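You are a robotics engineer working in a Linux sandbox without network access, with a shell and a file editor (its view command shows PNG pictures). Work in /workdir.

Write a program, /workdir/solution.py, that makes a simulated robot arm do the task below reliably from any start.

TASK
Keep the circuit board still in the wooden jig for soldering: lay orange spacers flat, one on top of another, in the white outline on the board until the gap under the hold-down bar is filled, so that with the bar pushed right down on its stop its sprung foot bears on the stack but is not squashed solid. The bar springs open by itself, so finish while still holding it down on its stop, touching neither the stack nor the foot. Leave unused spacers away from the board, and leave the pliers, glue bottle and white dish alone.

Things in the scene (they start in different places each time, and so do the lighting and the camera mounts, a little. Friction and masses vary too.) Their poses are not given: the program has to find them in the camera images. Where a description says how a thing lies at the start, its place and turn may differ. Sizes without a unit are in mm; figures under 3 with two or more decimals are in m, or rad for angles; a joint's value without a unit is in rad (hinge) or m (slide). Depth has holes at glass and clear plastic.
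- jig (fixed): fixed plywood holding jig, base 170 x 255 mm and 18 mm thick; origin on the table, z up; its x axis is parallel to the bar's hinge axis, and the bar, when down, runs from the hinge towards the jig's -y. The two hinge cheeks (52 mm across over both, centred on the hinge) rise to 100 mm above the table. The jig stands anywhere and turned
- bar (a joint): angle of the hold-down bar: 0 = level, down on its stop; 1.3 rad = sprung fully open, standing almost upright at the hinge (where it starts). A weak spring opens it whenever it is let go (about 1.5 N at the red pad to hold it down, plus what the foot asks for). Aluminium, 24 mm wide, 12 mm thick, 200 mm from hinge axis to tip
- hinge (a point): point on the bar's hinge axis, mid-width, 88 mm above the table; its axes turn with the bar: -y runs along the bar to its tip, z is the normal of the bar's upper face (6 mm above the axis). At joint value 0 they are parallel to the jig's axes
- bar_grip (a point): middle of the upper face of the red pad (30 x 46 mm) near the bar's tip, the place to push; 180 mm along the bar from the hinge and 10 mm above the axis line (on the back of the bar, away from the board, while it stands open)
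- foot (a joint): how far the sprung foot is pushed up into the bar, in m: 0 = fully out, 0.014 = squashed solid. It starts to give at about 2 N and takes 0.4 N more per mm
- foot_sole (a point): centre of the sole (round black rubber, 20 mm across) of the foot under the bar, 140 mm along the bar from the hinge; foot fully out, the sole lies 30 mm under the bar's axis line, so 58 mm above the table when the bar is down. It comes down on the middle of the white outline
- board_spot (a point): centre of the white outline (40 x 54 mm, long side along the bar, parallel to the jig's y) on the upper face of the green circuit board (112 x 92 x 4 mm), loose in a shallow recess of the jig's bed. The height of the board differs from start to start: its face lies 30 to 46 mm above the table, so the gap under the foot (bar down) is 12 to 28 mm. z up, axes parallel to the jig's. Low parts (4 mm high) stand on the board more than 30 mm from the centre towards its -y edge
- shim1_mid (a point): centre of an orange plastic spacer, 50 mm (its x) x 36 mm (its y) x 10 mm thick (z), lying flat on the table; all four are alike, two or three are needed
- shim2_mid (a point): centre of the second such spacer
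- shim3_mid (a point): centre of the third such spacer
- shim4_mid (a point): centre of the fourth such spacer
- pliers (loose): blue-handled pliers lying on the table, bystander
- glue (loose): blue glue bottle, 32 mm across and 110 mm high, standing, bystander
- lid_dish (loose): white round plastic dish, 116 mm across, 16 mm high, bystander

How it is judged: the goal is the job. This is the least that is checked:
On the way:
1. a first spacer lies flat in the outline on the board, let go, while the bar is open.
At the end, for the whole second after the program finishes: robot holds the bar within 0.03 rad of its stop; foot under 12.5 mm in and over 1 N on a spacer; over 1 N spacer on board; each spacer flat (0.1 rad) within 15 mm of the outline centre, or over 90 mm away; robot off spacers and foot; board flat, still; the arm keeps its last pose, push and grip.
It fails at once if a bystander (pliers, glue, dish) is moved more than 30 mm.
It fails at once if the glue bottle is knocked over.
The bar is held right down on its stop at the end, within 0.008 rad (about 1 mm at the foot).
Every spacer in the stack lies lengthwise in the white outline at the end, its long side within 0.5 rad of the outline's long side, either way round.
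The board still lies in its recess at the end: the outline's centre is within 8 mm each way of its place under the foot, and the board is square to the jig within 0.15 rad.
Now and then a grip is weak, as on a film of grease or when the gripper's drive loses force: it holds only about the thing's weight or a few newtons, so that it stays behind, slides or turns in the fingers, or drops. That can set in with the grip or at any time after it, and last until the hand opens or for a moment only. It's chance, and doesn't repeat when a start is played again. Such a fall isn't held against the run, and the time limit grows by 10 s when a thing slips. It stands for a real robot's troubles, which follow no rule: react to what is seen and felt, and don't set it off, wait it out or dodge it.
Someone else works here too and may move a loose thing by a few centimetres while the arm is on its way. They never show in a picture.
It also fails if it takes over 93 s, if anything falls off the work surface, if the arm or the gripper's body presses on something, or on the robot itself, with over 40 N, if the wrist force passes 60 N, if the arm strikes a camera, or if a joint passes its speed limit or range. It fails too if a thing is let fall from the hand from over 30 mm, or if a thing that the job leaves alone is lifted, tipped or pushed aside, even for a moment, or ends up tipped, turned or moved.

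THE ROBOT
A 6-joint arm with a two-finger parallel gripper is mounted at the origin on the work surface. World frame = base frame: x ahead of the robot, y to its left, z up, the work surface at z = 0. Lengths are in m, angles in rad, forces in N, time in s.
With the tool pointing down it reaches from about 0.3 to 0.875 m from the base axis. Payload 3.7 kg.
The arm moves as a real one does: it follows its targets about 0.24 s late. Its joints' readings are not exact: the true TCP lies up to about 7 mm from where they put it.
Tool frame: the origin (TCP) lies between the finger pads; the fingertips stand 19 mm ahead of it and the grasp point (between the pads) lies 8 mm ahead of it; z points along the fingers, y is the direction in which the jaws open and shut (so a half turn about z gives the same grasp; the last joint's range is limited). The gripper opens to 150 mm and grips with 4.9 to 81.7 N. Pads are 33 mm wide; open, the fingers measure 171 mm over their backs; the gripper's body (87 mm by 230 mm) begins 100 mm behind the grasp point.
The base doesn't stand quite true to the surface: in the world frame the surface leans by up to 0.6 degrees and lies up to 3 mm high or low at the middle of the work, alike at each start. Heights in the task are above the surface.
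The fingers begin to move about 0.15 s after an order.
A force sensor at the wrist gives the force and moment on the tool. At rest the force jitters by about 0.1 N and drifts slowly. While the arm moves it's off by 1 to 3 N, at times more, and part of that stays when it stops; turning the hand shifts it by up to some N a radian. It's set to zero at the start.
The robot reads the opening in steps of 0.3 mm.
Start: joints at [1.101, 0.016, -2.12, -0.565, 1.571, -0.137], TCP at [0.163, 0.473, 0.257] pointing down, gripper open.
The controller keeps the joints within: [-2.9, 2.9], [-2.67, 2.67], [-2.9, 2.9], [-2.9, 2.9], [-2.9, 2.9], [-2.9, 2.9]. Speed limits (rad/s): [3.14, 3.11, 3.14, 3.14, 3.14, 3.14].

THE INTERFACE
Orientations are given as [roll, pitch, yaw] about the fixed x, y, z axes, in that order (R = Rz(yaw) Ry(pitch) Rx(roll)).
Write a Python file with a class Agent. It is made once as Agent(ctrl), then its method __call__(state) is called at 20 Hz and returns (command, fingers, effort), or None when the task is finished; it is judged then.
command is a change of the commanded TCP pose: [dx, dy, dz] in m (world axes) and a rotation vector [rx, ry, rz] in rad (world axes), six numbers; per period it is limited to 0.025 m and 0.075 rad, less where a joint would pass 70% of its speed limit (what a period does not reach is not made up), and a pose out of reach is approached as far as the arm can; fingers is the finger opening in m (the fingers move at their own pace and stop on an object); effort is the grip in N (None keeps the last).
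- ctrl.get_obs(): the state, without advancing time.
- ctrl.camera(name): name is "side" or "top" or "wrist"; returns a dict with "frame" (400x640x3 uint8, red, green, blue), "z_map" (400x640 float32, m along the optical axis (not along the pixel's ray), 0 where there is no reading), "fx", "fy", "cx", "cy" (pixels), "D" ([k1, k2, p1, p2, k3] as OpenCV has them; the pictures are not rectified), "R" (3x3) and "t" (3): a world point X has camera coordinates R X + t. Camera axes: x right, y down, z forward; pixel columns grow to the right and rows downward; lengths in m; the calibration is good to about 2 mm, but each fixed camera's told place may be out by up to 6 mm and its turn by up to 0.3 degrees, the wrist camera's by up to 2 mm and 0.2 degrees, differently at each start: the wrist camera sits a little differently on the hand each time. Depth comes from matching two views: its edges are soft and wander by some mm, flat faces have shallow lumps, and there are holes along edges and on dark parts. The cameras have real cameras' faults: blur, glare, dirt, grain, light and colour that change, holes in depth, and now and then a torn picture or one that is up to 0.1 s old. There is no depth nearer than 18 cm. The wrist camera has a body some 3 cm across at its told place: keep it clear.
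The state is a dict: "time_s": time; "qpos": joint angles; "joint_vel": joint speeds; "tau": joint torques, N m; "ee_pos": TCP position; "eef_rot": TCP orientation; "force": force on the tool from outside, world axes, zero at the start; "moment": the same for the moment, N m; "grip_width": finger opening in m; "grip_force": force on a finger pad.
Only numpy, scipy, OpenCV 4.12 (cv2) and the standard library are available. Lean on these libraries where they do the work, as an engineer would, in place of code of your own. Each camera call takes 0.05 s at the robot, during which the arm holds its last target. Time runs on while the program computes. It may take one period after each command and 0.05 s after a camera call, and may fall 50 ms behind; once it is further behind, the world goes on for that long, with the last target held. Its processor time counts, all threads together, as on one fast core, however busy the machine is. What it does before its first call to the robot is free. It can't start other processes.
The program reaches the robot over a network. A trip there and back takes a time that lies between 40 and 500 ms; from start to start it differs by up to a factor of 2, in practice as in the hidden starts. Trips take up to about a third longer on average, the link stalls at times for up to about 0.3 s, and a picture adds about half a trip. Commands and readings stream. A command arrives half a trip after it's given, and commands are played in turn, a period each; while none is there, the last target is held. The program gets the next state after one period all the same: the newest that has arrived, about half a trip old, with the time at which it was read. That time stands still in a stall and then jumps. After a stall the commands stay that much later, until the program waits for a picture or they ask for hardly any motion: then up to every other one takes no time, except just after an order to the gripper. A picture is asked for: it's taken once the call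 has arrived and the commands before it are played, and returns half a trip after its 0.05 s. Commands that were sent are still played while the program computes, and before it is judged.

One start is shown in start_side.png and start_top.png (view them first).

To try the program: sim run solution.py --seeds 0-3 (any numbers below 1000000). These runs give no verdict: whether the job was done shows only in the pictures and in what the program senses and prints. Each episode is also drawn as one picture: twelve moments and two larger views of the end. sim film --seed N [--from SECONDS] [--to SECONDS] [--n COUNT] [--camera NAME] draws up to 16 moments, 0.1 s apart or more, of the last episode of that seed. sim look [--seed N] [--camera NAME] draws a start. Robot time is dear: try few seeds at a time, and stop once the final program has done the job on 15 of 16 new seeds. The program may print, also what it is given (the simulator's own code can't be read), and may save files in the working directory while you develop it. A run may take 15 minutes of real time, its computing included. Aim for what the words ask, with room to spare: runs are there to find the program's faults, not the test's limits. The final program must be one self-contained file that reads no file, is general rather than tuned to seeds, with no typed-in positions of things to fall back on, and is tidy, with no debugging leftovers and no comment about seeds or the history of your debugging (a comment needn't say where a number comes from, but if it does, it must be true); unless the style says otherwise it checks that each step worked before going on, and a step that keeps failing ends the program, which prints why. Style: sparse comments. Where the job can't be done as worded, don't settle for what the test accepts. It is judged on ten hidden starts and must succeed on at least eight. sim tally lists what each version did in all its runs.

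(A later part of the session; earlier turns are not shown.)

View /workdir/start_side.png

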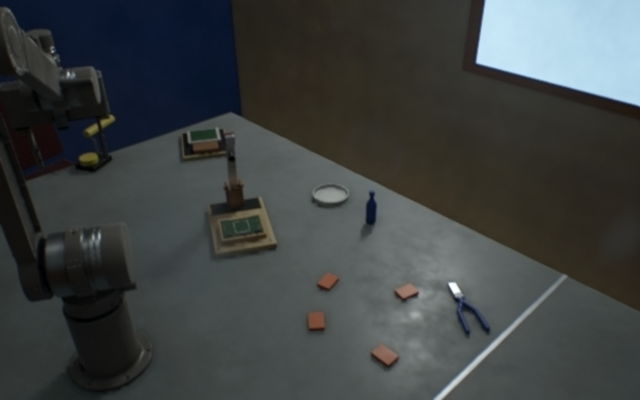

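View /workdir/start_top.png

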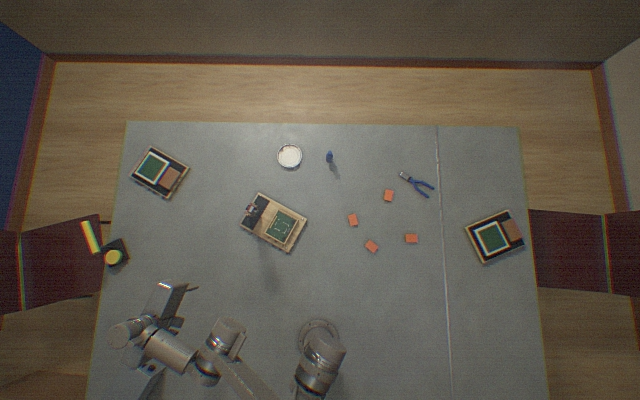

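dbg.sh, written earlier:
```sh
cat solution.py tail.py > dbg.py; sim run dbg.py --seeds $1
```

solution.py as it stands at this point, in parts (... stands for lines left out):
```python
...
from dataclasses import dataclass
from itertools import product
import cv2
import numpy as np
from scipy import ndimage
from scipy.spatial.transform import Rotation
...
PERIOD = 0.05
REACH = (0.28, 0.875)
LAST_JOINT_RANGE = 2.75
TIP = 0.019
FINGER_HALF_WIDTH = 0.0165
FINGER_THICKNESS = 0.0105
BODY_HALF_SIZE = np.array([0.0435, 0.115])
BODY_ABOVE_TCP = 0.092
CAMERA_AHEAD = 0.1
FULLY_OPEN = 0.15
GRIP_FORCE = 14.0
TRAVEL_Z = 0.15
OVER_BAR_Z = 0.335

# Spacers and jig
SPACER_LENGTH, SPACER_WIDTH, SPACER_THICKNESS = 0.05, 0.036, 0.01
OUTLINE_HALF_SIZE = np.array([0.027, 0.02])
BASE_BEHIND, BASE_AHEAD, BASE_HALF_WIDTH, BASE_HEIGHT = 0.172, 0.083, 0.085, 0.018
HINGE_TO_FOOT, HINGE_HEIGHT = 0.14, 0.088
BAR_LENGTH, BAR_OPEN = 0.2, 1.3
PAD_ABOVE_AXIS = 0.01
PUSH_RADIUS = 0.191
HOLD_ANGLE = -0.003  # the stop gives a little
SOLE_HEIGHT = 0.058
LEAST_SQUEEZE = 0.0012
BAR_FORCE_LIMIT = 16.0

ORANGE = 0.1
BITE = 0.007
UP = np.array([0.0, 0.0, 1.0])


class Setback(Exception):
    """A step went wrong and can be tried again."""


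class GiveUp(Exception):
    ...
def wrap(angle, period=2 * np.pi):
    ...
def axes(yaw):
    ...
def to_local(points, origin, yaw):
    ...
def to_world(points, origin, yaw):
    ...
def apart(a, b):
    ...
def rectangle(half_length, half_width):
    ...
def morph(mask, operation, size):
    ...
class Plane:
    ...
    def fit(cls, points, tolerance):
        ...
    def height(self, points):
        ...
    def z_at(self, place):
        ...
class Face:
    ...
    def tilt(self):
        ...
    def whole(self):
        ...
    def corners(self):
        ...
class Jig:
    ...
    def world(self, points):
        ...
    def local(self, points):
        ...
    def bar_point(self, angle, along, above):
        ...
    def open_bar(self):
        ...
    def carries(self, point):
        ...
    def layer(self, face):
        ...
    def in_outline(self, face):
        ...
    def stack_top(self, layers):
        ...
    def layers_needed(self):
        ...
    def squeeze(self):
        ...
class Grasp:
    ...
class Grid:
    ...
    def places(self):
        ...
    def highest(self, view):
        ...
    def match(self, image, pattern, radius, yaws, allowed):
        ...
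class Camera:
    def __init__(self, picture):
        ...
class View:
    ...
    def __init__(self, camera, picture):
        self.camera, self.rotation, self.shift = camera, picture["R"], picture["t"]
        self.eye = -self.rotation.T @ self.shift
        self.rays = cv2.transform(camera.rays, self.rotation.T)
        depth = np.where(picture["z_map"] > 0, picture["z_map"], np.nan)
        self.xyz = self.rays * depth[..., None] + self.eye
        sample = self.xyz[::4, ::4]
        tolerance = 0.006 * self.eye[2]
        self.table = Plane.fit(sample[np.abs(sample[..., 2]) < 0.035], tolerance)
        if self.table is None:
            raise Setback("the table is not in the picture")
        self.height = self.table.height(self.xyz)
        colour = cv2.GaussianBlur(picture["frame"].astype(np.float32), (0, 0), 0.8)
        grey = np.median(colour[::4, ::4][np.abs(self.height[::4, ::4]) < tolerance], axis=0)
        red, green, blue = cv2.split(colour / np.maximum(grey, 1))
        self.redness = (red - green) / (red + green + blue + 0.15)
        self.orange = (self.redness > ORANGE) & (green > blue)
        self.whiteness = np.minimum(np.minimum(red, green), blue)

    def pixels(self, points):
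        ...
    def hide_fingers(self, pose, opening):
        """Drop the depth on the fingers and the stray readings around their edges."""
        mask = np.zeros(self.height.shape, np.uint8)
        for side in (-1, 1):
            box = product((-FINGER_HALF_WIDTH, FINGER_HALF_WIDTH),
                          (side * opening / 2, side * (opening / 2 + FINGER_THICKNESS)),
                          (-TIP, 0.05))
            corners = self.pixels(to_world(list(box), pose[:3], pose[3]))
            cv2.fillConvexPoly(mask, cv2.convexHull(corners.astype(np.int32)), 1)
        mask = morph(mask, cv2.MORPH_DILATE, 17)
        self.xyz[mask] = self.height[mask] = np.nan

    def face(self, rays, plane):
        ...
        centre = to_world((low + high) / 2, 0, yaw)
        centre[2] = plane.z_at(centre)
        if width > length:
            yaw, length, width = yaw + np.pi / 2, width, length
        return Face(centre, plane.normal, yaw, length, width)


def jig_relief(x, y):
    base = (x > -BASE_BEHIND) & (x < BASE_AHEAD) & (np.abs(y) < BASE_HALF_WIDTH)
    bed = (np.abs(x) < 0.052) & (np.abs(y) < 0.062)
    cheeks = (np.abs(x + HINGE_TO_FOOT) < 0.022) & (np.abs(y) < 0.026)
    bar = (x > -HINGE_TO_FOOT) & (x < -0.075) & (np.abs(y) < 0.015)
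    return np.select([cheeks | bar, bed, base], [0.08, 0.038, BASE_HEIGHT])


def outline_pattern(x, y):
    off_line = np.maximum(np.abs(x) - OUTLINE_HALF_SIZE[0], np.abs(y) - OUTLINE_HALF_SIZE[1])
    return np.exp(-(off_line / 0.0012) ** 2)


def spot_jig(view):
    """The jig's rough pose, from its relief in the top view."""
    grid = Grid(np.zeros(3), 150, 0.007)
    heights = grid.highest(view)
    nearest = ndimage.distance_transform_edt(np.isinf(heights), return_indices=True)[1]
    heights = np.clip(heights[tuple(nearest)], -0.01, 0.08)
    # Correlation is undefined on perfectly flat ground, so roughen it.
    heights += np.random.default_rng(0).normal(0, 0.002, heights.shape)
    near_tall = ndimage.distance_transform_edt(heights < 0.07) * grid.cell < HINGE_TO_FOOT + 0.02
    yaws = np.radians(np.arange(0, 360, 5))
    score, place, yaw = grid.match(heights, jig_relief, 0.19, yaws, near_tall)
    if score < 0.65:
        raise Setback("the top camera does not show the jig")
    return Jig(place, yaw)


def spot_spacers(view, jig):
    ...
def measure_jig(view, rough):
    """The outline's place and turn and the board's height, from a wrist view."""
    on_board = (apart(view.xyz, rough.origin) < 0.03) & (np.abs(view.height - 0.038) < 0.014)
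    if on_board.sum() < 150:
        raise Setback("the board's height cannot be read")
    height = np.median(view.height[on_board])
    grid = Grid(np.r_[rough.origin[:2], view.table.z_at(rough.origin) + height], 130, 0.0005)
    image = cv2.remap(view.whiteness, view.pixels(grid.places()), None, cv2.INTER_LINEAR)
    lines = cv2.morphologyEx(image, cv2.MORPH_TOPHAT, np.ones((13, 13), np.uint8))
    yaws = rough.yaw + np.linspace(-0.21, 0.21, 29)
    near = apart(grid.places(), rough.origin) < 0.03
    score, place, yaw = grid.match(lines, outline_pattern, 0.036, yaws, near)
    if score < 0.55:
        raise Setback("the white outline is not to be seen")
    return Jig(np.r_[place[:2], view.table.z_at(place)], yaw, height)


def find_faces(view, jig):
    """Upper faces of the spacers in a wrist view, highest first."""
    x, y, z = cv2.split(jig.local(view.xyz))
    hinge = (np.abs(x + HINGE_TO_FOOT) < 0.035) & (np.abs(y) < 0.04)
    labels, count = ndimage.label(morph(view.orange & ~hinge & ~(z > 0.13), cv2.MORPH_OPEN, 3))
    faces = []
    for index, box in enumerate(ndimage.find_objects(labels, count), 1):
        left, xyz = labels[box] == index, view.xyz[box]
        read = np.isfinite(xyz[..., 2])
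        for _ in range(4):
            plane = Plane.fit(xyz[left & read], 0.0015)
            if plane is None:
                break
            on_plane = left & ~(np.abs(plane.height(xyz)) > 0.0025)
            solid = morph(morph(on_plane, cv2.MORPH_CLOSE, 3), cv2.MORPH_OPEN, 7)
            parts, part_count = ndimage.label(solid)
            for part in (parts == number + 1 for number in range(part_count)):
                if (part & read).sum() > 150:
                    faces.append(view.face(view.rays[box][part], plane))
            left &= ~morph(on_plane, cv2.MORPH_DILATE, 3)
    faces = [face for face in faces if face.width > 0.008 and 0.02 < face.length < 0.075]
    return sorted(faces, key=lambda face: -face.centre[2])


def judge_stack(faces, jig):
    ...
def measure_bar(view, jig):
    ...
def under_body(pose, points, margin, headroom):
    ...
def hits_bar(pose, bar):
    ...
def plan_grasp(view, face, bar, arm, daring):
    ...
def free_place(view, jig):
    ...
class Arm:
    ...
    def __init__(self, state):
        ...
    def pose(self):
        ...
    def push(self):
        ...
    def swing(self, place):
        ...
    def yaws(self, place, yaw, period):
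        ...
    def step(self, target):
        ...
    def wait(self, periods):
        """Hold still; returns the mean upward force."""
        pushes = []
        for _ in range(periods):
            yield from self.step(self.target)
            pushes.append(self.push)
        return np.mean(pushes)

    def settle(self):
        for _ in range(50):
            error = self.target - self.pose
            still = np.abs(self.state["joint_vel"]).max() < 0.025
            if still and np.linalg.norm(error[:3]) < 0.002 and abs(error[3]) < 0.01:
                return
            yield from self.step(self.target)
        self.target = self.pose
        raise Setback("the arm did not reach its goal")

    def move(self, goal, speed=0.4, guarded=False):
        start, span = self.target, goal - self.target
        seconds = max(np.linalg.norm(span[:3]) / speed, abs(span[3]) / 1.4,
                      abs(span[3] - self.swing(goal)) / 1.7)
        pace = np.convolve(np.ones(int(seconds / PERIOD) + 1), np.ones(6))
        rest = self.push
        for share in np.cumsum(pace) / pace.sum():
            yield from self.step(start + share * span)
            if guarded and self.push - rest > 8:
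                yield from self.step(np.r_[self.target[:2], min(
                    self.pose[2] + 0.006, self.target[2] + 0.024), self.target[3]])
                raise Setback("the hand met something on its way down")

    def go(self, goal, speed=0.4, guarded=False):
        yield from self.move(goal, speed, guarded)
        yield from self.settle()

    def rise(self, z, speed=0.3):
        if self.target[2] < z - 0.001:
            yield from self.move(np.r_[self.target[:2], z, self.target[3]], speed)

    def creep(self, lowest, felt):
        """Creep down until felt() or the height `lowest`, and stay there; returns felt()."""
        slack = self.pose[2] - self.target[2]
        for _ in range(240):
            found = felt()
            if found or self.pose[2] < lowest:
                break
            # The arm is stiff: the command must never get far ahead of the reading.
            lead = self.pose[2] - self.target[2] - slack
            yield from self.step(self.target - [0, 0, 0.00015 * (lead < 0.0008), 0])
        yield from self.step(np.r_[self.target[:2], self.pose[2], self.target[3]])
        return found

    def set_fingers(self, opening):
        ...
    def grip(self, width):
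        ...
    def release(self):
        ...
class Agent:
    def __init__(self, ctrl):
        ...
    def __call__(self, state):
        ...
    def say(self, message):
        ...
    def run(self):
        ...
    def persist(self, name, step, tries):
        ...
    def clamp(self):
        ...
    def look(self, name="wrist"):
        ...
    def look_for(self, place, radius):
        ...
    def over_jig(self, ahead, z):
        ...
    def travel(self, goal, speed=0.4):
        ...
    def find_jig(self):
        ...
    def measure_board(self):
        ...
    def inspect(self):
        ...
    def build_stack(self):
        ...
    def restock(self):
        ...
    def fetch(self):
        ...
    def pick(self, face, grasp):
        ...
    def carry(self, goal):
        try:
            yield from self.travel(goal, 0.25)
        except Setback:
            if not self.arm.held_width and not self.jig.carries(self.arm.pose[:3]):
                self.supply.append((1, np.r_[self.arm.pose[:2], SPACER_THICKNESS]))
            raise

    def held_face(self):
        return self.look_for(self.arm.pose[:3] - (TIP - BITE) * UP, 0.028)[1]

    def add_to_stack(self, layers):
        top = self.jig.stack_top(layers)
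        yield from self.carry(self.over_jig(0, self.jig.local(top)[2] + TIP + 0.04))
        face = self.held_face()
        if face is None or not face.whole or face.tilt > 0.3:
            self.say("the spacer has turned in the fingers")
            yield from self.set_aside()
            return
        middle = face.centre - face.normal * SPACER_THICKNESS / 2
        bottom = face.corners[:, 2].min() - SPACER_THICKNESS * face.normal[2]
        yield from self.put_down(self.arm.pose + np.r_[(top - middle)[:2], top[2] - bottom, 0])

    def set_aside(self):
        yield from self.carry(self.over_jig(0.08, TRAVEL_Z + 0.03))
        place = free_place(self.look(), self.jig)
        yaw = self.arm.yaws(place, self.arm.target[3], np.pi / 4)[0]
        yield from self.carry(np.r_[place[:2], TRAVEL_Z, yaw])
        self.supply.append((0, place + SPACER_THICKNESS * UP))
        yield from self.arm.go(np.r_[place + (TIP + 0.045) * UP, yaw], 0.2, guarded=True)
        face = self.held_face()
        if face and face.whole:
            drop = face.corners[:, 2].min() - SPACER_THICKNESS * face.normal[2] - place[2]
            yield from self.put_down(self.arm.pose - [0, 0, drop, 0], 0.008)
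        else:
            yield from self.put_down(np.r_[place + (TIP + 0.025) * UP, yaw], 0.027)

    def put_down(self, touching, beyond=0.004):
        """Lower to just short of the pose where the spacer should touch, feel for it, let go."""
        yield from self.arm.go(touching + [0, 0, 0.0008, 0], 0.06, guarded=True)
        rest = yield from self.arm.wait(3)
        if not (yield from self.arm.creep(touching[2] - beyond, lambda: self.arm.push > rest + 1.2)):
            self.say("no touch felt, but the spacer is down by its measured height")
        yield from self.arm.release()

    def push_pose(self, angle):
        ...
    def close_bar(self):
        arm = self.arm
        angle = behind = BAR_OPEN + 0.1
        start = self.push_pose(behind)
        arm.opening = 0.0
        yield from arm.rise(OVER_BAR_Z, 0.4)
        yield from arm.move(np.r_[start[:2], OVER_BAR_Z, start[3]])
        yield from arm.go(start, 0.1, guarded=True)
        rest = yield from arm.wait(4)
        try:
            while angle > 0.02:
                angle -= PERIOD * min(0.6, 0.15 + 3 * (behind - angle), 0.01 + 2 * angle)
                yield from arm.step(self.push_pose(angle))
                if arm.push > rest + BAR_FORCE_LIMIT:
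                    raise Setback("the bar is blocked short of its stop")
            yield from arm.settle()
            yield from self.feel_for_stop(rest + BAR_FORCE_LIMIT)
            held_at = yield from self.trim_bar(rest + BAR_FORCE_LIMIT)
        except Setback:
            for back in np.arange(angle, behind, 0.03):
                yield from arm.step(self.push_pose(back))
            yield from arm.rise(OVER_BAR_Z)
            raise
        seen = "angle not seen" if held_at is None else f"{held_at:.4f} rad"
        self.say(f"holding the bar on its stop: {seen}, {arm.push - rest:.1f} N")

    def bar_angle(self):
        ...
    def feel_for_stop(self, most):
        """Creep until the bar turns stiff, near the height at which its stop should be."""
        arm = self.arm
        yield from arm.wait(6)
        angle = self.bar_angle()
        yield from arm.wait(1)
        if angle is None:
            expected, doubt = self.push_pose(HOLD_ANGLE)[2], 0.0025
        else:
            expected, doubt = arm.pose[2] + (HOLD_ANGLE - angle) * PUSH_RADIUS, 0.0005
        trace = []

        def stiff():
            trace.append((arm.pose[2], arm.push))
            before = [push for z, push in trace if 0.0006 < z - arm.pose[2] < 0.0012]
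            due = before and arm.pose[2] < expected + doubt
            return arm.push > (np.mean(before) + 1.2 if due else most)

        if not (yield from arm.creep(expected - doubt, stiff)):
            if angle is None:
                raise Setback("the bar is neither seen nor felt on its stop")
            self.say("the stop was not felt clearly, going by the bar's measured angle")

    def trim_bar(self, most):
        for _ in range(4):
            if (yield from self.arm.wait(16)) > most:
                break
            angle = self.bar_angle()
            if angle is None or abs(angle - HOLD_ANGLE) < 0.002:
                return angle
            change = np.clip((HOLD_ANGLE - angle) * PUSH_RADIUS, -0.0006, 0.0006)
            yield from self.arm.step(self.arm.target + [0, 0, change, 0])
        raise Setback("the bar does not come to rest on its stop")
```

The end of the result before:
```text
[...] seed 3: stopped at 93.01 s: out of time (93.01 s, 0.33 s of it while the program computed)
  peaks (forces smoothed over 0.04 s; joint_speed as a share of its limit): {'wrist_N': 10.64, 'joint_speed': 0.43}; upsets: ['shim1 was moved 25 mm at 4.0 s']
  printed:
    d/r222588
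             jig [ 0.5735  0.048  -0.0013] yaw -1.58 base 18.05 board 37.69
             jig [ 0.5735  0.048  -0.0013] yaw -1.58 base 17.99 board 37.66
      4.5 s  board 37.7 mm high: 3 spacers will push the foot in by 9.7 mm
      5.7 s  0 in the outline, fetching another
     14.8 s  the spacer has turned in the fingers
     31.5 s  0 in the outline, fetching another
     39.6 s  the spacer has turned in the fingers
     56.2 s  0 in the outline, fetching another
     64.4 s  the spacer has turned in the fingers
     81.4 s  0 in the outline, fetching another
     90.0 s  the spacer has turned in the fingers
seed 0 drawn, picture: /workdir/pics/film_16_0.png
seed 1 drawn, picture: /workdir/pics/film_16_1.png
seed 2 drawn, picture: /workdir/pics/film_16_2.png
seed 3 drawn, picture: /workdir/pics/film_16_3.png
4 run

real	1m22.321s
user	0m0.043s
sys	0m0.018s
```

```bash
cd /workdir; cat > t5.py <<'E'
from solution import *
import pickle,sys
T=[]
for a in sys.argv[1:]:
    n,p,st,j=pickle.load(open(f'd/r{a}.pkl','rb')); j=Jig(*j); v=View(Camera(p),p); v.hide_fingers(np.r_[st['ee_pos'],st['eef_rot'][2]],st['grip_width'])
    im=p['frame'][...,::-1]; im=np.clip(im*(100/im.mean()),0,255).astype(np.uint8).copy()
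    print(a,st['time_s'],p['frame'].mean())
    for F in find_faces(v,j): cv2.polylines(im,[np.rint(v.pixels(F.corners)).astype(np.int32)],True,(0,255,0) if F.whole else (255,0,255)); print('  ',np.round(j.local(F.centre),4),np.round([F.tilt,F.length,F.width],4))
    cm=lambda x:cv2.applyColorMap(np.clip(np.nan_to_num(x)*255,0,255).astype(np.uint8),cv2.COLORMAP_TURBO)
    T.append(np.hstack([x[60:360,100:540] for x in (im,cm(v.redness/.3),cm((v.height+.01)/.11),cm(v.orange*.5))]))
cv2.imwrite('pics/m.png',np.vstack(T))
E
ls d/r451091 | wc -l; python3 t5.py 451091/03 451091/15 451091/17 222588/06
```

View /workdir/pics/m.png

```text
25
451091/03 5.15 21.029575520833333
   [ 0.0584 -0.0392  0.0175] [0.042  0.0421 0.0128]
451091/15 16.35 21.117467447916667
   [0.0001 0.0074 0.0901] [0.0116 0.0532 0.0499]
   [ 0.0576 -0.0399  0.0176] [0.0078 0.0397 0.0146]
451091/17 16.35 20.161244791666668
   [-0.0005  0.0071  0.0901] [0.0127 0.0534 0.0503]
   [ 0.0582 -0.0388  0.0177] [0.0176 0.0419 0.0153]
222588/06 14.7583 62.67996484375
   [0.0006 0.0062 0.0848] [0.0117 0.0513 0.0509]
```

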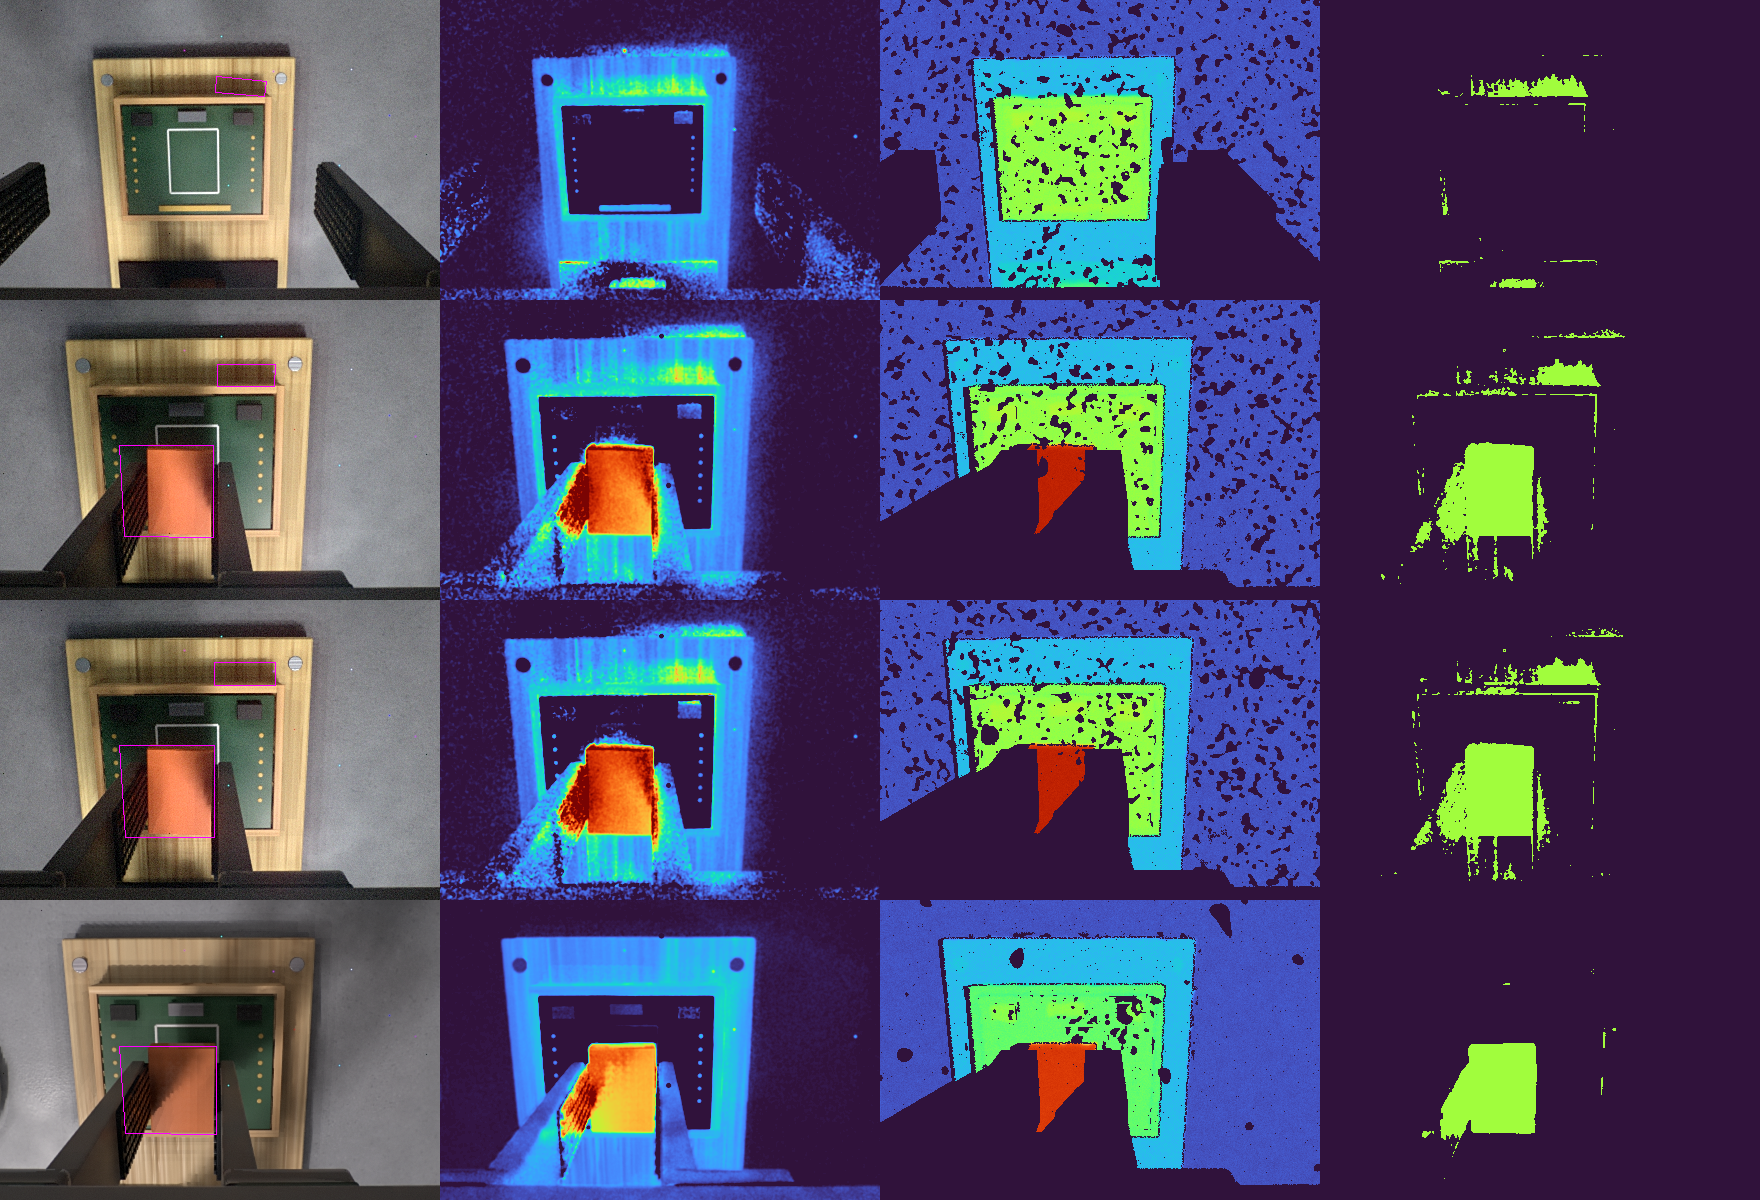

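```bash
cd /workdir; awk '$1>16.3&&NR%5==0' d/r451091/log.txt; for r in 030125 929143; do echo; tail -110 d/r$r/log.txt | awk 'NR%3==0{print $1,$4,$8,$10,$11,$12}'; done
```

```text
16.9250 0.4310 0.2090 0.1273 -0.9149 0.4308 0.2090 0.1022 -0.9150 -1.7864 1.1013 -0.1353 0.0364 13.7144
17.1750 0.4340 0.2050 0.1425 -0.9149 0.4306 0.2090 0.1191 -0.9150 -1.6221 1.9088 -0.7400 0.0364 13.7141
17.4250 0.4584 0.1733 0.1623 -0.9149 0.4332 0.2068 0.1387 -0.9129 -3.3185 1.1912 -1.1539 0.0364 13.7140
17.6750 0.4788 0.1469 0.1789 -0.9149 0.4513 0.1832 0.1554 -0.9137 -2.8489 0.9933 -0.4010 0.0364 13.7142
17.9167 0.4798 0.1456 0.1797 -0.9149 0.4729 0.1560 0.1736 -0.9161 -1.2207 1.1622 -0.0322 0.0364 13.7142
18.1750 0.4798 0.1456 0.1797 -0.9149 0.4785 0.1473 0.1786 -0.9149 -2.2267 0.9937 -0.0297 0.0364 13.7146
18.5500 0.4597 0.1243 0.1751 -0.9149 0.4796 0.1456 0.1799 -0.9143 -2.2548 1.5060 0.3592 0.0364 13.7142
18.8000 0.4194 0.0816 0.1658 -0.9149 0.4653 0.1300 0.1765 -0.9137 -1.8999 1.9029 0.4267 0.0364 13.7140
19.0417 0.3792 0.0389 0.1565 -0.9149 0.4323 0.0943 0.1689 -0.9144 -3.5663 0.7892 -0.1805 0.0364 13.7135
19.3000 0.3523 0.0104 0.1503 -0.9149 0.3926 0.0517 0.1599 -0.9146 -2.1403 0.3581 -1.3412 0.0364 13.7146
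19.5500 0.3510 0.0090 0.1500 -0.9149 0.3612 0.0194 0.1526 -0.9166 -3.0587 0.2671 -0.9964 0.0364 13.7147
19.8000 0.3510 0.0090 0.1500 -0.9149 0.3530 0.0107 0.1508 -0.9151 -1.8741 0.4862 -0.1530 0.0364 13.7140
20.0500 0.3510 0.0090 0.1340 -0.9149 0.3515 0.0096 0.1503 -0.9143 -2.5826 1.1954 -0.4126 0.0364 13.7145
20.3000 0.3510 0.0090 0.0875 -0.9149 0.3531 0.0090 0.1415 -0.9145 -2.6707 0.9900 -0.0096 0.0364 13.7142
20.5500 0.3510 0.0090 0.0635 -0.9149 0.3538 0.0088 0.1033 -0.9145 -2.5799 0.7827 0.1321 0.0364 13.7140
20.8000 0.3510 0.0090 0.0635 -0.9149 0.3506 0.0093 0.0702 -0.9147 -2.6688 0.5460 -1.1156 0.0364 13.7144
21.0500 0.3510 0.0090 0.0635 -0.9149 0.3512 0.0092 0.0648 -0.9147 -2.2960 1.1524 -0.1873 0.0364 13.7141
21.4250 0.3510 0.0090 0.0621 -0.9149 0.3513 0.0091 0.0641 -0.9149 -2.2148 1.0885 -0.0591 0.0364 13.7146
21.6750 0.3512 0.0090 0.0506 -0.9149 0.3516 0.0090 0.0631 -0.9149 -2.2690 1.2592 0.1104 0.0364 13.7138
21.9250 0.3514 0.0091 0.0363 -0.9148 0.3516 0.0090 0.0543 -0.9149 -2.5270 0.6853 -0.4412 0.0364 13.7142
22.1667 0.3516 0.0091 0.0248 -0.9147 0.3515 0.0091 0.0409 -0.9149 -1.8974 1.6969 -0.1474 0.0364 13.7144
22.4250 0.3516 0.0091 0.0233 -0.9147 0.3511 0.0091 0.0277 -0.9149 -1.9067 0.7269 -0.4226 0.0364 13.7144
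22.6750 0.3516 0.0091 0.0233 -0.9147 0.3516 0.0090 0.0242 -0.9149 -2.1385 1.0453 0.1224 0.0364 13.7142
22.9167 0.3516 0.0091 0.0233 -0.9147 0.3519 0.0090 0.0240 -0.9152 -2.2411 1.2012 -0.0495 0.0364 13.7146
23.1750 0.3516 0.0091 0.0226 -0.9147 0.3518 0.0092 0.0237 -0.9148 -2.2297 1.2511 -0.0689 0.0364 13.7143
23.4250 0.3516 0.0091 0.0231 -0.9147 0.3517 0.0092 0.0231 -0.9147 -2.8765 1.4223 2.6163 0.0364 13.7171
23.6750 0.3516 0.0091 0.0231 -0.9147 0.3520 0.0092 0.0230 -0.9147 -2.6637 0.9055 4.5626 0.0367 5.3782
23.9250 0.3516 0.0091 0.0369 -0.9147 0.3514 0.0093 0.0230 -0.9147 -2.3204 1.1056 0.1640 0.0501 0.0000
24.1750 0.3516 0.0091 0.0969 -0.9147 0.3491 0.0097 0.0299 -0.9147 -2.5112 1.1730 0.2913 0.0504 0.0000
24.4250 0.3516 0.0091 0.1217 -0.9147 0.3525 0.0091 0.0728 -0.9147 -1.2361 -0.0330 -0.4119 0.0504 0.0000
24.6750 0.3516 0.0091 0.1383 -0.9147 0.3538 0.0089 0.1108 -0.9147 -2.2261 1.6383 -0.5419 0.0542 0.0000
24.9167 0.3650 0.0376 0.1430 -0.9147 0.3519 0.0093 0.1276 -0.9147 -2.5821 1.2334 -0.2346 0.0942 0.0000
25.1750 0.4039 0.1202 0.1516 -0.9148 0.3608 0.0277 0.1373 -0.9179 -1.9384 0.3555 0.2408 0.1401 0.0000
25.4250 0.4361 0.1886 0.1588 -0.9149 0.3934 0.0920 0.1457 -0.9158 -3.9668 1.1474 1.3065 0.1499 0.0000
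25.6667 0.4401 0.1971 0.1597 -0.9149 0.4264 0.1625 0.1532 -0.9124 -1.3109 1.4222 -0.5065 0.1499 0.0000
25.9167 0.4401 0.1971 0.1597 -0.9149 0.4379 0.1918 0.1555 -0.9133 -1.8462 1.5098 0.0887 0.1499 0.0000
26.1750 0.4401 0.1971 0.1597 -0.9149 0.4399 0.1959 0.1560 -0.9159 -2.2546 1.0332 -0.1400 0.1499 0.0000
26.4250 0.4401 0.1971 0.1597 -0.9149 0.4403 0.1969 0.1560 -0.9154 -2.4003 0.9964 -0.0656 0.1499 0.0000
26.6750 0.4401 0.1971 0.1597 -0.9149 0.4404 0.1971 0.1560 -0.9151 -2.3710 0.9536 0.1430 0.1499 0.0000
26.8000 0.4401 0.1971 0.1597 -0.9149 0.4404 0.1972 0.1560 -0.9150 -2.4949 0.8771 0.1245 0.1499 0.0000
27.1750 0.4401 0.1971 0.1597 -0.9149 0.4404 0.1972 0.1560 -0.9149 -2.2714 1.0082 0.0585 0.1499 0.0000
27.4167 0.4401 0.1971 0.1597 -0.9149 0.4404 0.1972 0.1560 -0.9149 -2.2893 0.9112 -0.0790 0.1499 0.0000
27.6750 0.4401 0.1971 0.1597 -0.9149 0.4404 0.1972 0.1560 -0.9149 -2.2550 0.9028 -0.0511 0.1499 0.0000
27.9250 0.4401 0.1971 0.1597 -0.9149 0.4404 0.1972 0.1560 -0.9149 -2.2437 0.9623 0.1778 0.1499 0.0000
28.1750 0.4403 0.1972 0.1578 -0.9149 0.4404 0.1972 0.1560 -0.9149 -2.1783 0.8276 0.0250 0.1499 0.0000
28.4167 0.4401 0.1971 0.1597 -0.9149 0.4400 0.1971 0.1561 -0.9149 -2.2189 0.8593 -0.0723 0.1499 0.0000

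36.7167 0.2535 0.2754 -1.2206 -4.3490 0.2741
36.8667 0.2419 0.2667 -2.0844 -4.6472 1.1201
37.0167 0.2293 0.2567 0.5740 -4.2525 1.1857
37.1667 0.2156 0.2455 -1.4355 -4.3326 0.5262
37.3167 0.2011 0.2340 -0.7802 -4.0604 0.3513
37.4667 0.1858 0.2210 -2.0649 -4.3829 -0.4817
37.6167 0.1698 0.2068 -1.5581 -4.6608 0.1114
37.7667 0.1553 0.1917 -1.8172 -5.1044 0.7293
37.9083 0.1446 0.1770 -1.5112 -5.5714 2.1965
38.0667 0.1366 0.1615 -1.0521 -3.7847 1.4157
38.2167 0.1308 0.1498 -1.0560 -4.3973 1.3904
38.3667 0.1266 0.1408 -1.0120 -4.1459 1.2767
38.5167 0.1235 0.1339 -1.3557 -4.2352 1.1532
38.6667 0.1212 0.1289 -1.3367 -3.9340 0.2989
38.8167 0.1195 0.1252 -1.2112 -3.6491 0.9072
38.9583 0.1195 0.1227 -0.7415 -3.7818 1.1324
39.1167 0.1195 0.1208 -1.0791 -3.8139 0.7799
39.2583 0.1195 0.1201 -1.1487 -3.7505 0.8352
39.4083 0.1195 0.1200 -1.2164 -3.8409 0.9803
39.9750 0.1192 0.1198 -1.0114 -3.6683 1.0251
40.1250 0.1188 0.1198 -1.1730 -3.6077 1.0395
40.2750 0.1183 0.1195 -0.9011 -3.6915 1.2298
40.4250 0.1180 0.1191 -0.9952 -3.9107 1.1444
40.5750 0.1176 0.1188 -1.3082 -4.2748 2.2970
40.7250 0.1173 0.1184 -2.0272 -4.7683 3.0082
40.8750 0.1168 0.1180 -2.3487 -5.1448 3.2820
41.0250 0.1165 0.1176 -2.3405 -5.4024 3.1311
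41.1750 0.1161 0.1172 -2.3714 -5.8958 3.5190
41.3250 0.1158 0.1169 -2.3905 -6.1797 3.6029
41.4750 0.1153 0.1164 -2.6741 -6.6156 3.4926
41.6250 0.1161 0.1161 -3.7885 -7.3459 4.8475
41.7750 0.1161 0.1157 -4.7744 -7.7631 6.3302
41.9250 0.1161 0.1157 -4.6181 -7.1249 6.5327
42.0750 0.1161 0.1157 -4.7154 -6.9386 6.3798
42.2250 0.1161 0.1157 -3.5712 -6.9202 6.3911
42.3750 0.1161 0.1157 -3.2795 -7.0704 6.6103

52.6917 0.1275 0.1435 -2.0181 0.2321 0.9546
52.8500 0.1241 0.1355 -2.0209 -0.6686 0.7248
53.0000 0.1216 0.1300 -0.4903 0.0815 1.1344
53.1500 0.1197 0.1259 -1.5628 0.3719 0.8982
53.2917 0.1192 0.1231 -2.0933 -0.0195 0.7720
53.4417 0.1192 0.1211 -2.7814 0.2590 2.8468
53.6000 0.1192 0.1200 -2.8559 0.2389 2.8910
53.7417 0.1192 0.1197 -2.8214 0.2872 3.2333
54.2583 0.1191 0.1195 -2.5677 0.0483 3.3100
54.4083 0.1186 0.1195 -2.6309 -0.0265 3.1776
54.5667 0.1182 0.1193 -2.6788 -0.1404 3.3079
54.7167 0.1177 0.1189 -2.5837 -0.4359 3.5456
54.8583 0.1174 0.1185 -2.6198 -0.5259 3.5613
55.0167 0.1170 0.1180 -2.8336 -1.0412 3.5118
55.1667 0.1165 0.1177 -3.1940 -1.5857 3.8492
55.3167 0.1161 0.1173 -3.2399 -1.9890 3.9651
55.4667 0.1158 0.1168 -3.1095 -2.2374 4.1847
55.6167 0.1153 0.1164 -3.2568 -2.6343 4.3330
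55.7667 0.1149 0.1161 -3.7452 -2.2867 4.5872
55.8583 0.1158 0.1158 -3.7828 -2.7223 5.4402
56.0583 0.1158 0.1153 -5.4317 -3.6819 7.0262
56.2167 0.1158 0.1152 -5.3883 -3.6163 7.5709
56.3583 0.1158 0.1152 -5.4113 -3.7499 7.4125
56.5083 0.1158 0.1153 -3.7472 -3.3392 7.1182
56.6667 0.1158 0.1154 -3.1559 -3.0925 6.6035
57.2000 0.1163 0.1154 -3.0509 -3.1369 6.6869
57.3583 0.1163 0.1155 -2.1327 -3.0340 5.9320
57.5083 0.1163 0.1157 -1.9141 -2.2990 5.5148
57.6583 0.1163 0.1157 -1.7301 -2.3162 4.8862
57.8083 0.1163 0.1158 -1.2532 -2.2228 4.6864
57.9583 0.1157 0.1161 -0.9924 -1.9455 4.0617
58.5250 0.1157 0.1164 -1.4480 -2.1945 3.9374
58.6750 0.1157 0.1164 -1.3733 -2.3658 3.9177
58.8250 0.1157 0.1165 -3.2354 -2.0109 3.8927
58.9750 0.1157 0.1162 -3.7124 -1.7896 3.7760
59.1250 0.1157 0.1161 -3.1346 -2.0540 4.1630
```

```bash
cd /workdir; cat > ed.py <<'E'
s=open('solution.py').read()
def rep(a,b):
    global s
    assert s.count(a)==1,(s.count(a),a)
    s=s.replace(a,b)
def between(a,b,new):
    global s
    i=s.index(a); j=s.index(b,i) if b else len(s); s=s[:i]+new+s[j:]
def save(): open('solution.py','w').write(s)
E
python3 - <<'E'
from ed import *
rep("(self.redness > ORANGE) & (green > blue)","(self.redness > ORANGE) & (green > blue) & (red > 0.25)")
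rep('"""Drop the depth on the fingers and the stray readings around their edges."""','"""Blank the fingers, which mirror the spacers, and the stray depth around their edges."""')
rep("        mask = morph(mask, cv2.MORPH_DILATE, 17)\n","        self.orange &= mask == 0\n        mask = morph(mask, cv2.MORPH_DILATE, 17)\n")
rep("def jig_relief(x, y):","def jig_relief(x, y, bed_height=MEAN_BOARD_HEIGHT):")
between("    cheeks = (np.abs(x + HINGE_TO_FOOT) < 0.022)","def outline_pattern",'''    return np.select([bed, base], [bed_height, BASE_HEIGHT])


def jig_pattern(x, y):
    cheeks = (np.abs(x + HINGE_TO_FOOT) < 0.022) & (np.abs(y) < 0.026)
    bar = (x > -HINGE_TO_FOOT) & (x < -0.075) & (np.abs(y) < 0.015)
    return np.where(cheeks | bar, TALL, jig_relief(x, y))


''')
rep("grid.match(heights, jig_relief,","grid.match(heights, jig_pattern,")
rep("-0.01, 0.08)","-0.01, TALL)")
rep("""    near_tall = ndimage.distance_transform_edt(heights < 0.07) * grid.cell < HINGE_TO_FOOT + 0.02
""","""    near_tall = ndimage.distance_transform_edt(heights < TALL - 0.01, grid.cell) < 0.16
""")
rep("""    on_board = (apart(view.xyz, rough.origin) < 0.03) & (np.abs(view.height - 0.038) < 0.014)
""","""    on_board = ((apart(view.xyz, rough.origin) < 0.03)
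                & (np.abs(view.height - MEAN_BOARD_HEIGHT) < 0.014))
""")
rep("HINGE_TO_FOOT, HINGE_HEIGHT =","MEAN_BOARD_HEIGHT = 0.038\nHINGE_TO_FOOT, HINGE_HEIGHT =")
rep("ORANGE = 0.1\n","ORANGE = 0.1\nTALL = 0.08\n")
rep("""    labels, count = ndimage.label(morph(view.orange & ~hinge & ~(z > 0.13), cv2.MORPH_OPEN, 3))
""","""    ground = view.height < jig_relief(x, y, jig.board_height) + 0.006
    candidates = view.orange & ~(hinge | ground | (z > 0.13))
    labels, count = ndimage.label(morph(candidates, cv2.MORPH_OPEN, 3))
""")
between("    def settle(self):","        pace = np.conv",'''    def settle(self):
        resting = 0
        for _ in range(80):
            error = self.target - self.pose
            resting = resting + 1 if np.abs(self.state["joint_vel"]).max() < 0.025 else 0
            if resting and np.linalg.norm(error[:3]) < 0.002 and abs(error[3]) < 0.01:
                return
            if resting > 12 and np.linalg.norm(self.state["force"]) < 12:
                # The controller has dropped part of a command: ask for the rest again.
                goal, self.target, resting = self.target, self.pose, -10
                yield from self.move(goal, 0.05)
            yield from self.step(self.target)
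        raise Setback("the arm did not reach its goal")

    def move(self, goal, speed=0.4, guarded=False):
        start, span = self.target, goal - self.target
        # Close to the base the joints reach their speed limits sooner.
        radius = max(REACH[0], min(np.hypot(*start[:2]), np.hypot(*goal[:2])))
        speed = min(speed, 1.8 * (radius - 0.21))
        seconds = max(np.linalg.norm(span[:3]) / speed, abs(span[3]) / 1.4,
                      abs(span[3] - self.swing(goal)) / 1.7)
''')
rep("def creep(self, lowest, felt):","def creep(self, lowest, felt, speed=0.003):")
rep("0.00015 * (lead < 0.0008)","speed * PERIOD * (lead < 0.0008)")
rep("arm.creep(expected - doubt, stiff)","arm.creep(expected - doubt, stiff, 0.0015)")
rep("while angle > 0.02:","while angle > 0.014:")
rep("abs(angle - HOLD_ANGLE) < 0.002:","abs(angle - HOLD_ANGLE) < 0.0027:")
rep("-0.0006, 0.0006)","-0.0004, 0.0002)")
between("    def held_face(self):","    def set_aside",'''    def held_face(self):
        return self.look_for(self.arm.pose[:3] - (TIP - BITE) * UP, 0.028)[1]

    def touching_pose(self, face, support):
        """The pose at which the held spacer, seen as face, just rests centred on support."""
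        middle = face.centre - face.normal * SPACER_THICKNESS / 2
        bottom = face.centre[2] - SPACER_THICKNESS * face.normal[2]
        if face.tilt > 0.04:
            bottom -= np.ptp(face.corners[:, 2]) / 2
        return self.arm.pose + np.r_[(support - middle)[:2], support[2] - bottom, 0]

    def add_to_stack(self, layers):
        top = self.jig.stack_top(layers)
        yield from self.carry(self.over_jig(0, self.jig.local(top)[2] + TIP + 0.04))
        face = self.held_face()
        if face and face.tilt > 0.3:
            self.say("the spacer has turned in the fingers")
            yield from self.set_aside()
        elif face and face.whole:
            yield from self.put_down(self.touching_pose(face, top))
        else:
            self.say("the held spacer is not seen clearly, laying it as it was gripped")
            yield from self.put_down(np.r_[top + (TIP + 0.003) * UP, self.arm.target[3]], 0.002)

''')
rep("""            drop = face.corners[:, 2].min() - SPACER_THICKNESS * face.normal[2] - place[2]
            yield from self.put_down(self.arm.pose - [0, 0, drop, 0], 0.008)
""","""            yield from self.put_down(self.touching_pose(face, place), 0.008)
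""")
rep("touching + [0, 0, 0.0008, 0]","touching + [0, 0, 0.001, 0]")
save()
E
python3 t5.py 451091/03 451091/15 451091/17 222588/06 102862/10 102862/14; sh dbg.sh 1,3,4,5 | grep -v '  jig \['
```

```text
451091/03 5.15 21.029575520833333
451091/15 16.35 21.117467447916667
   [0.0007 0.0002 0.0901] [0.0125 0.0534 0.0348]
451091/17 16.35 20.161244791666668
   [-0.0002  0.0005  0.09  ] [0.0129 0.054  0.0351]
222588/06 14.7583 62.67996484375
   [ 0.0009 -0.0003  0.0849] [0.0117 0.0512 0.0339]
102862/10 28.95 109.34233463541666
   [ 0.0019 -0.0003  0.0936] [0.0149 0.0514 0.0346]
102862/14 43.5583 110.53511848958334
   [ 0.0015 -0.0004  0.1033] [0.0158 0.0513 0.0341]
seed 1: ran (44.69 s, 0.33 s of it while the program computed)
  peaks (forces smoothed over 0.04 s; joint_speed as a share of its limit): {'wrist_N': 8.59, 'joint_speed': 0.4}
  printed:
    d/r451091
      4.0 s  board 43.2 mm high: 2 spacers will push the foot in by 5.2 mm
      5.1 s  0 in the outline, fetching another
             face [-0.4  1.5 53.1] yaw -0.000 tilt 0.013 size 49.9 37.0
     18.4 s  1 in the outline, fetching another
             face [-0.8  1.5 63.1] yaw -0.003 tilt 0.014 size 51.1 38.9
     31.9 s  2 in the outline, the gap is filled
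     42.8 s  holding the bar on its stop: -0.0055 rad, 7.1 N
             end: off stop -1.1 mm [-5.4704 -2.2041  7.4402]
seed 3: ran (70.51 s, 0.29 s of it while the program computed)
  peaks (forces smoothed over 0.04 s; joint_speed as a share of its limit): {'wrist_N': 8.71, 'joint_speed': 0.43}; upsets: ['shim1 was moved 25 mm at 4.0 s']
  printed:
    d/r222588
      4.5 s  board 37.8 mm high: 3 spacers will push the foot in by 9.8 mm
      5.6 s  0 in the outline, fetching another
     12.4 s  fetching a spacer: the spacer slipped out of the fingers
             face [-0.5  0.2 47.5] yaw -0.003 tilt 0.006 size 50.8 35.7
     25.4 s  1 in the outline, fetching another
     32.0 s  fetching a spacer: the spacer slipped out of the fingers
             face [-2.4 -0.1 57.5] yaw -0.002 tilt 0.004 size 51.4 37.0
     44.7 s  2 in the outline, fetching another
             face [-1.4 -0.2 67.6] yaw -0.003 tilt 0.011 size 51.4 37.0
     57.9 s  3 in the outline, the gap is filled
     68.6 s  holding the bar on its stop: -0.0029 rad, 7.5 N
             end: off stop -0.7 mm [-4.7461 -0.4341  7.6681]
seed 4: ran (41.44 s, 0.33 s of it while the program computed)
  peaks (forces smoothed over 0.04 s; joint_speed as a share of its limit): {'wrist_N': 6.38, 'joint_speed': 0.36}
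  printed:
    d/r006665
      4.0 s  board 42.9 mm high: 2 spacers will push the foot in by 4.9 mm
      5.3 s  0 in the outline, fetching another
             face [-1.2 -0.2 52.6] yaw -0.003 tilt 0.008 size 49.3 36.5
     17.7 s  1 in the outline, fetching another
             face [-2.4 -0.1 62.8] yaw -0.033 tilt 0.009 size 51.6 36.6
     30.6 s  2 in the outline, the gap is filled
     39.6 s  holding the bar on its stop: -0.0029 rad, 5.3 N
             end: off stop 2.2 mm [3.1879 4.2084 5.368 ]
seed 5: ran (59.7 s, 0.29 s of it while the program computed)
  peaks (forces smoothed over 0.04 s; joint_speed as a share of its limit): {'wrist_N': 7.46, 'joint_speed': 0.53}
  printed:
    d/r193132
      4.1 s  board 36.4 mm high: 3 spacers will push the foot in by 8.4 mm
      5.3 s  0 in the outline, fetching another
             face [-1.1 -0.6 46.3] yaw -0.003 tilt 0.004 size 49.4 37.0
     18.2 s  1 in the outline, fetching another
             face [-1.1 -0.8 56.3] yaw -0.003 tilt 0.007 size 51.4 36.9
     32.1 s  2 in the outline, fetching another
             face [-1.4 -0.7 66.2] yaw -0.002 tilt 0.010 size 50.8 37.3
     46.9 s  3 in the outline, the gap is filled
     57.6 s  holding the bar on its stop: -0.0054 rad, 6.9 N
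             end: off stop -0.2 mm [-0.5634 -3.9295  7.1715]
seed 1 drawn, picture: /workdir/pics/film_20_1.png
seed 3 drawn, picture: /workdir/pics/film_20_3.png
seed 4 drawn, picture: /workdir/pics/film_20_4.png
seed 5 drawn, picture: /workdir/pics/film_20_5.png
4 run
```

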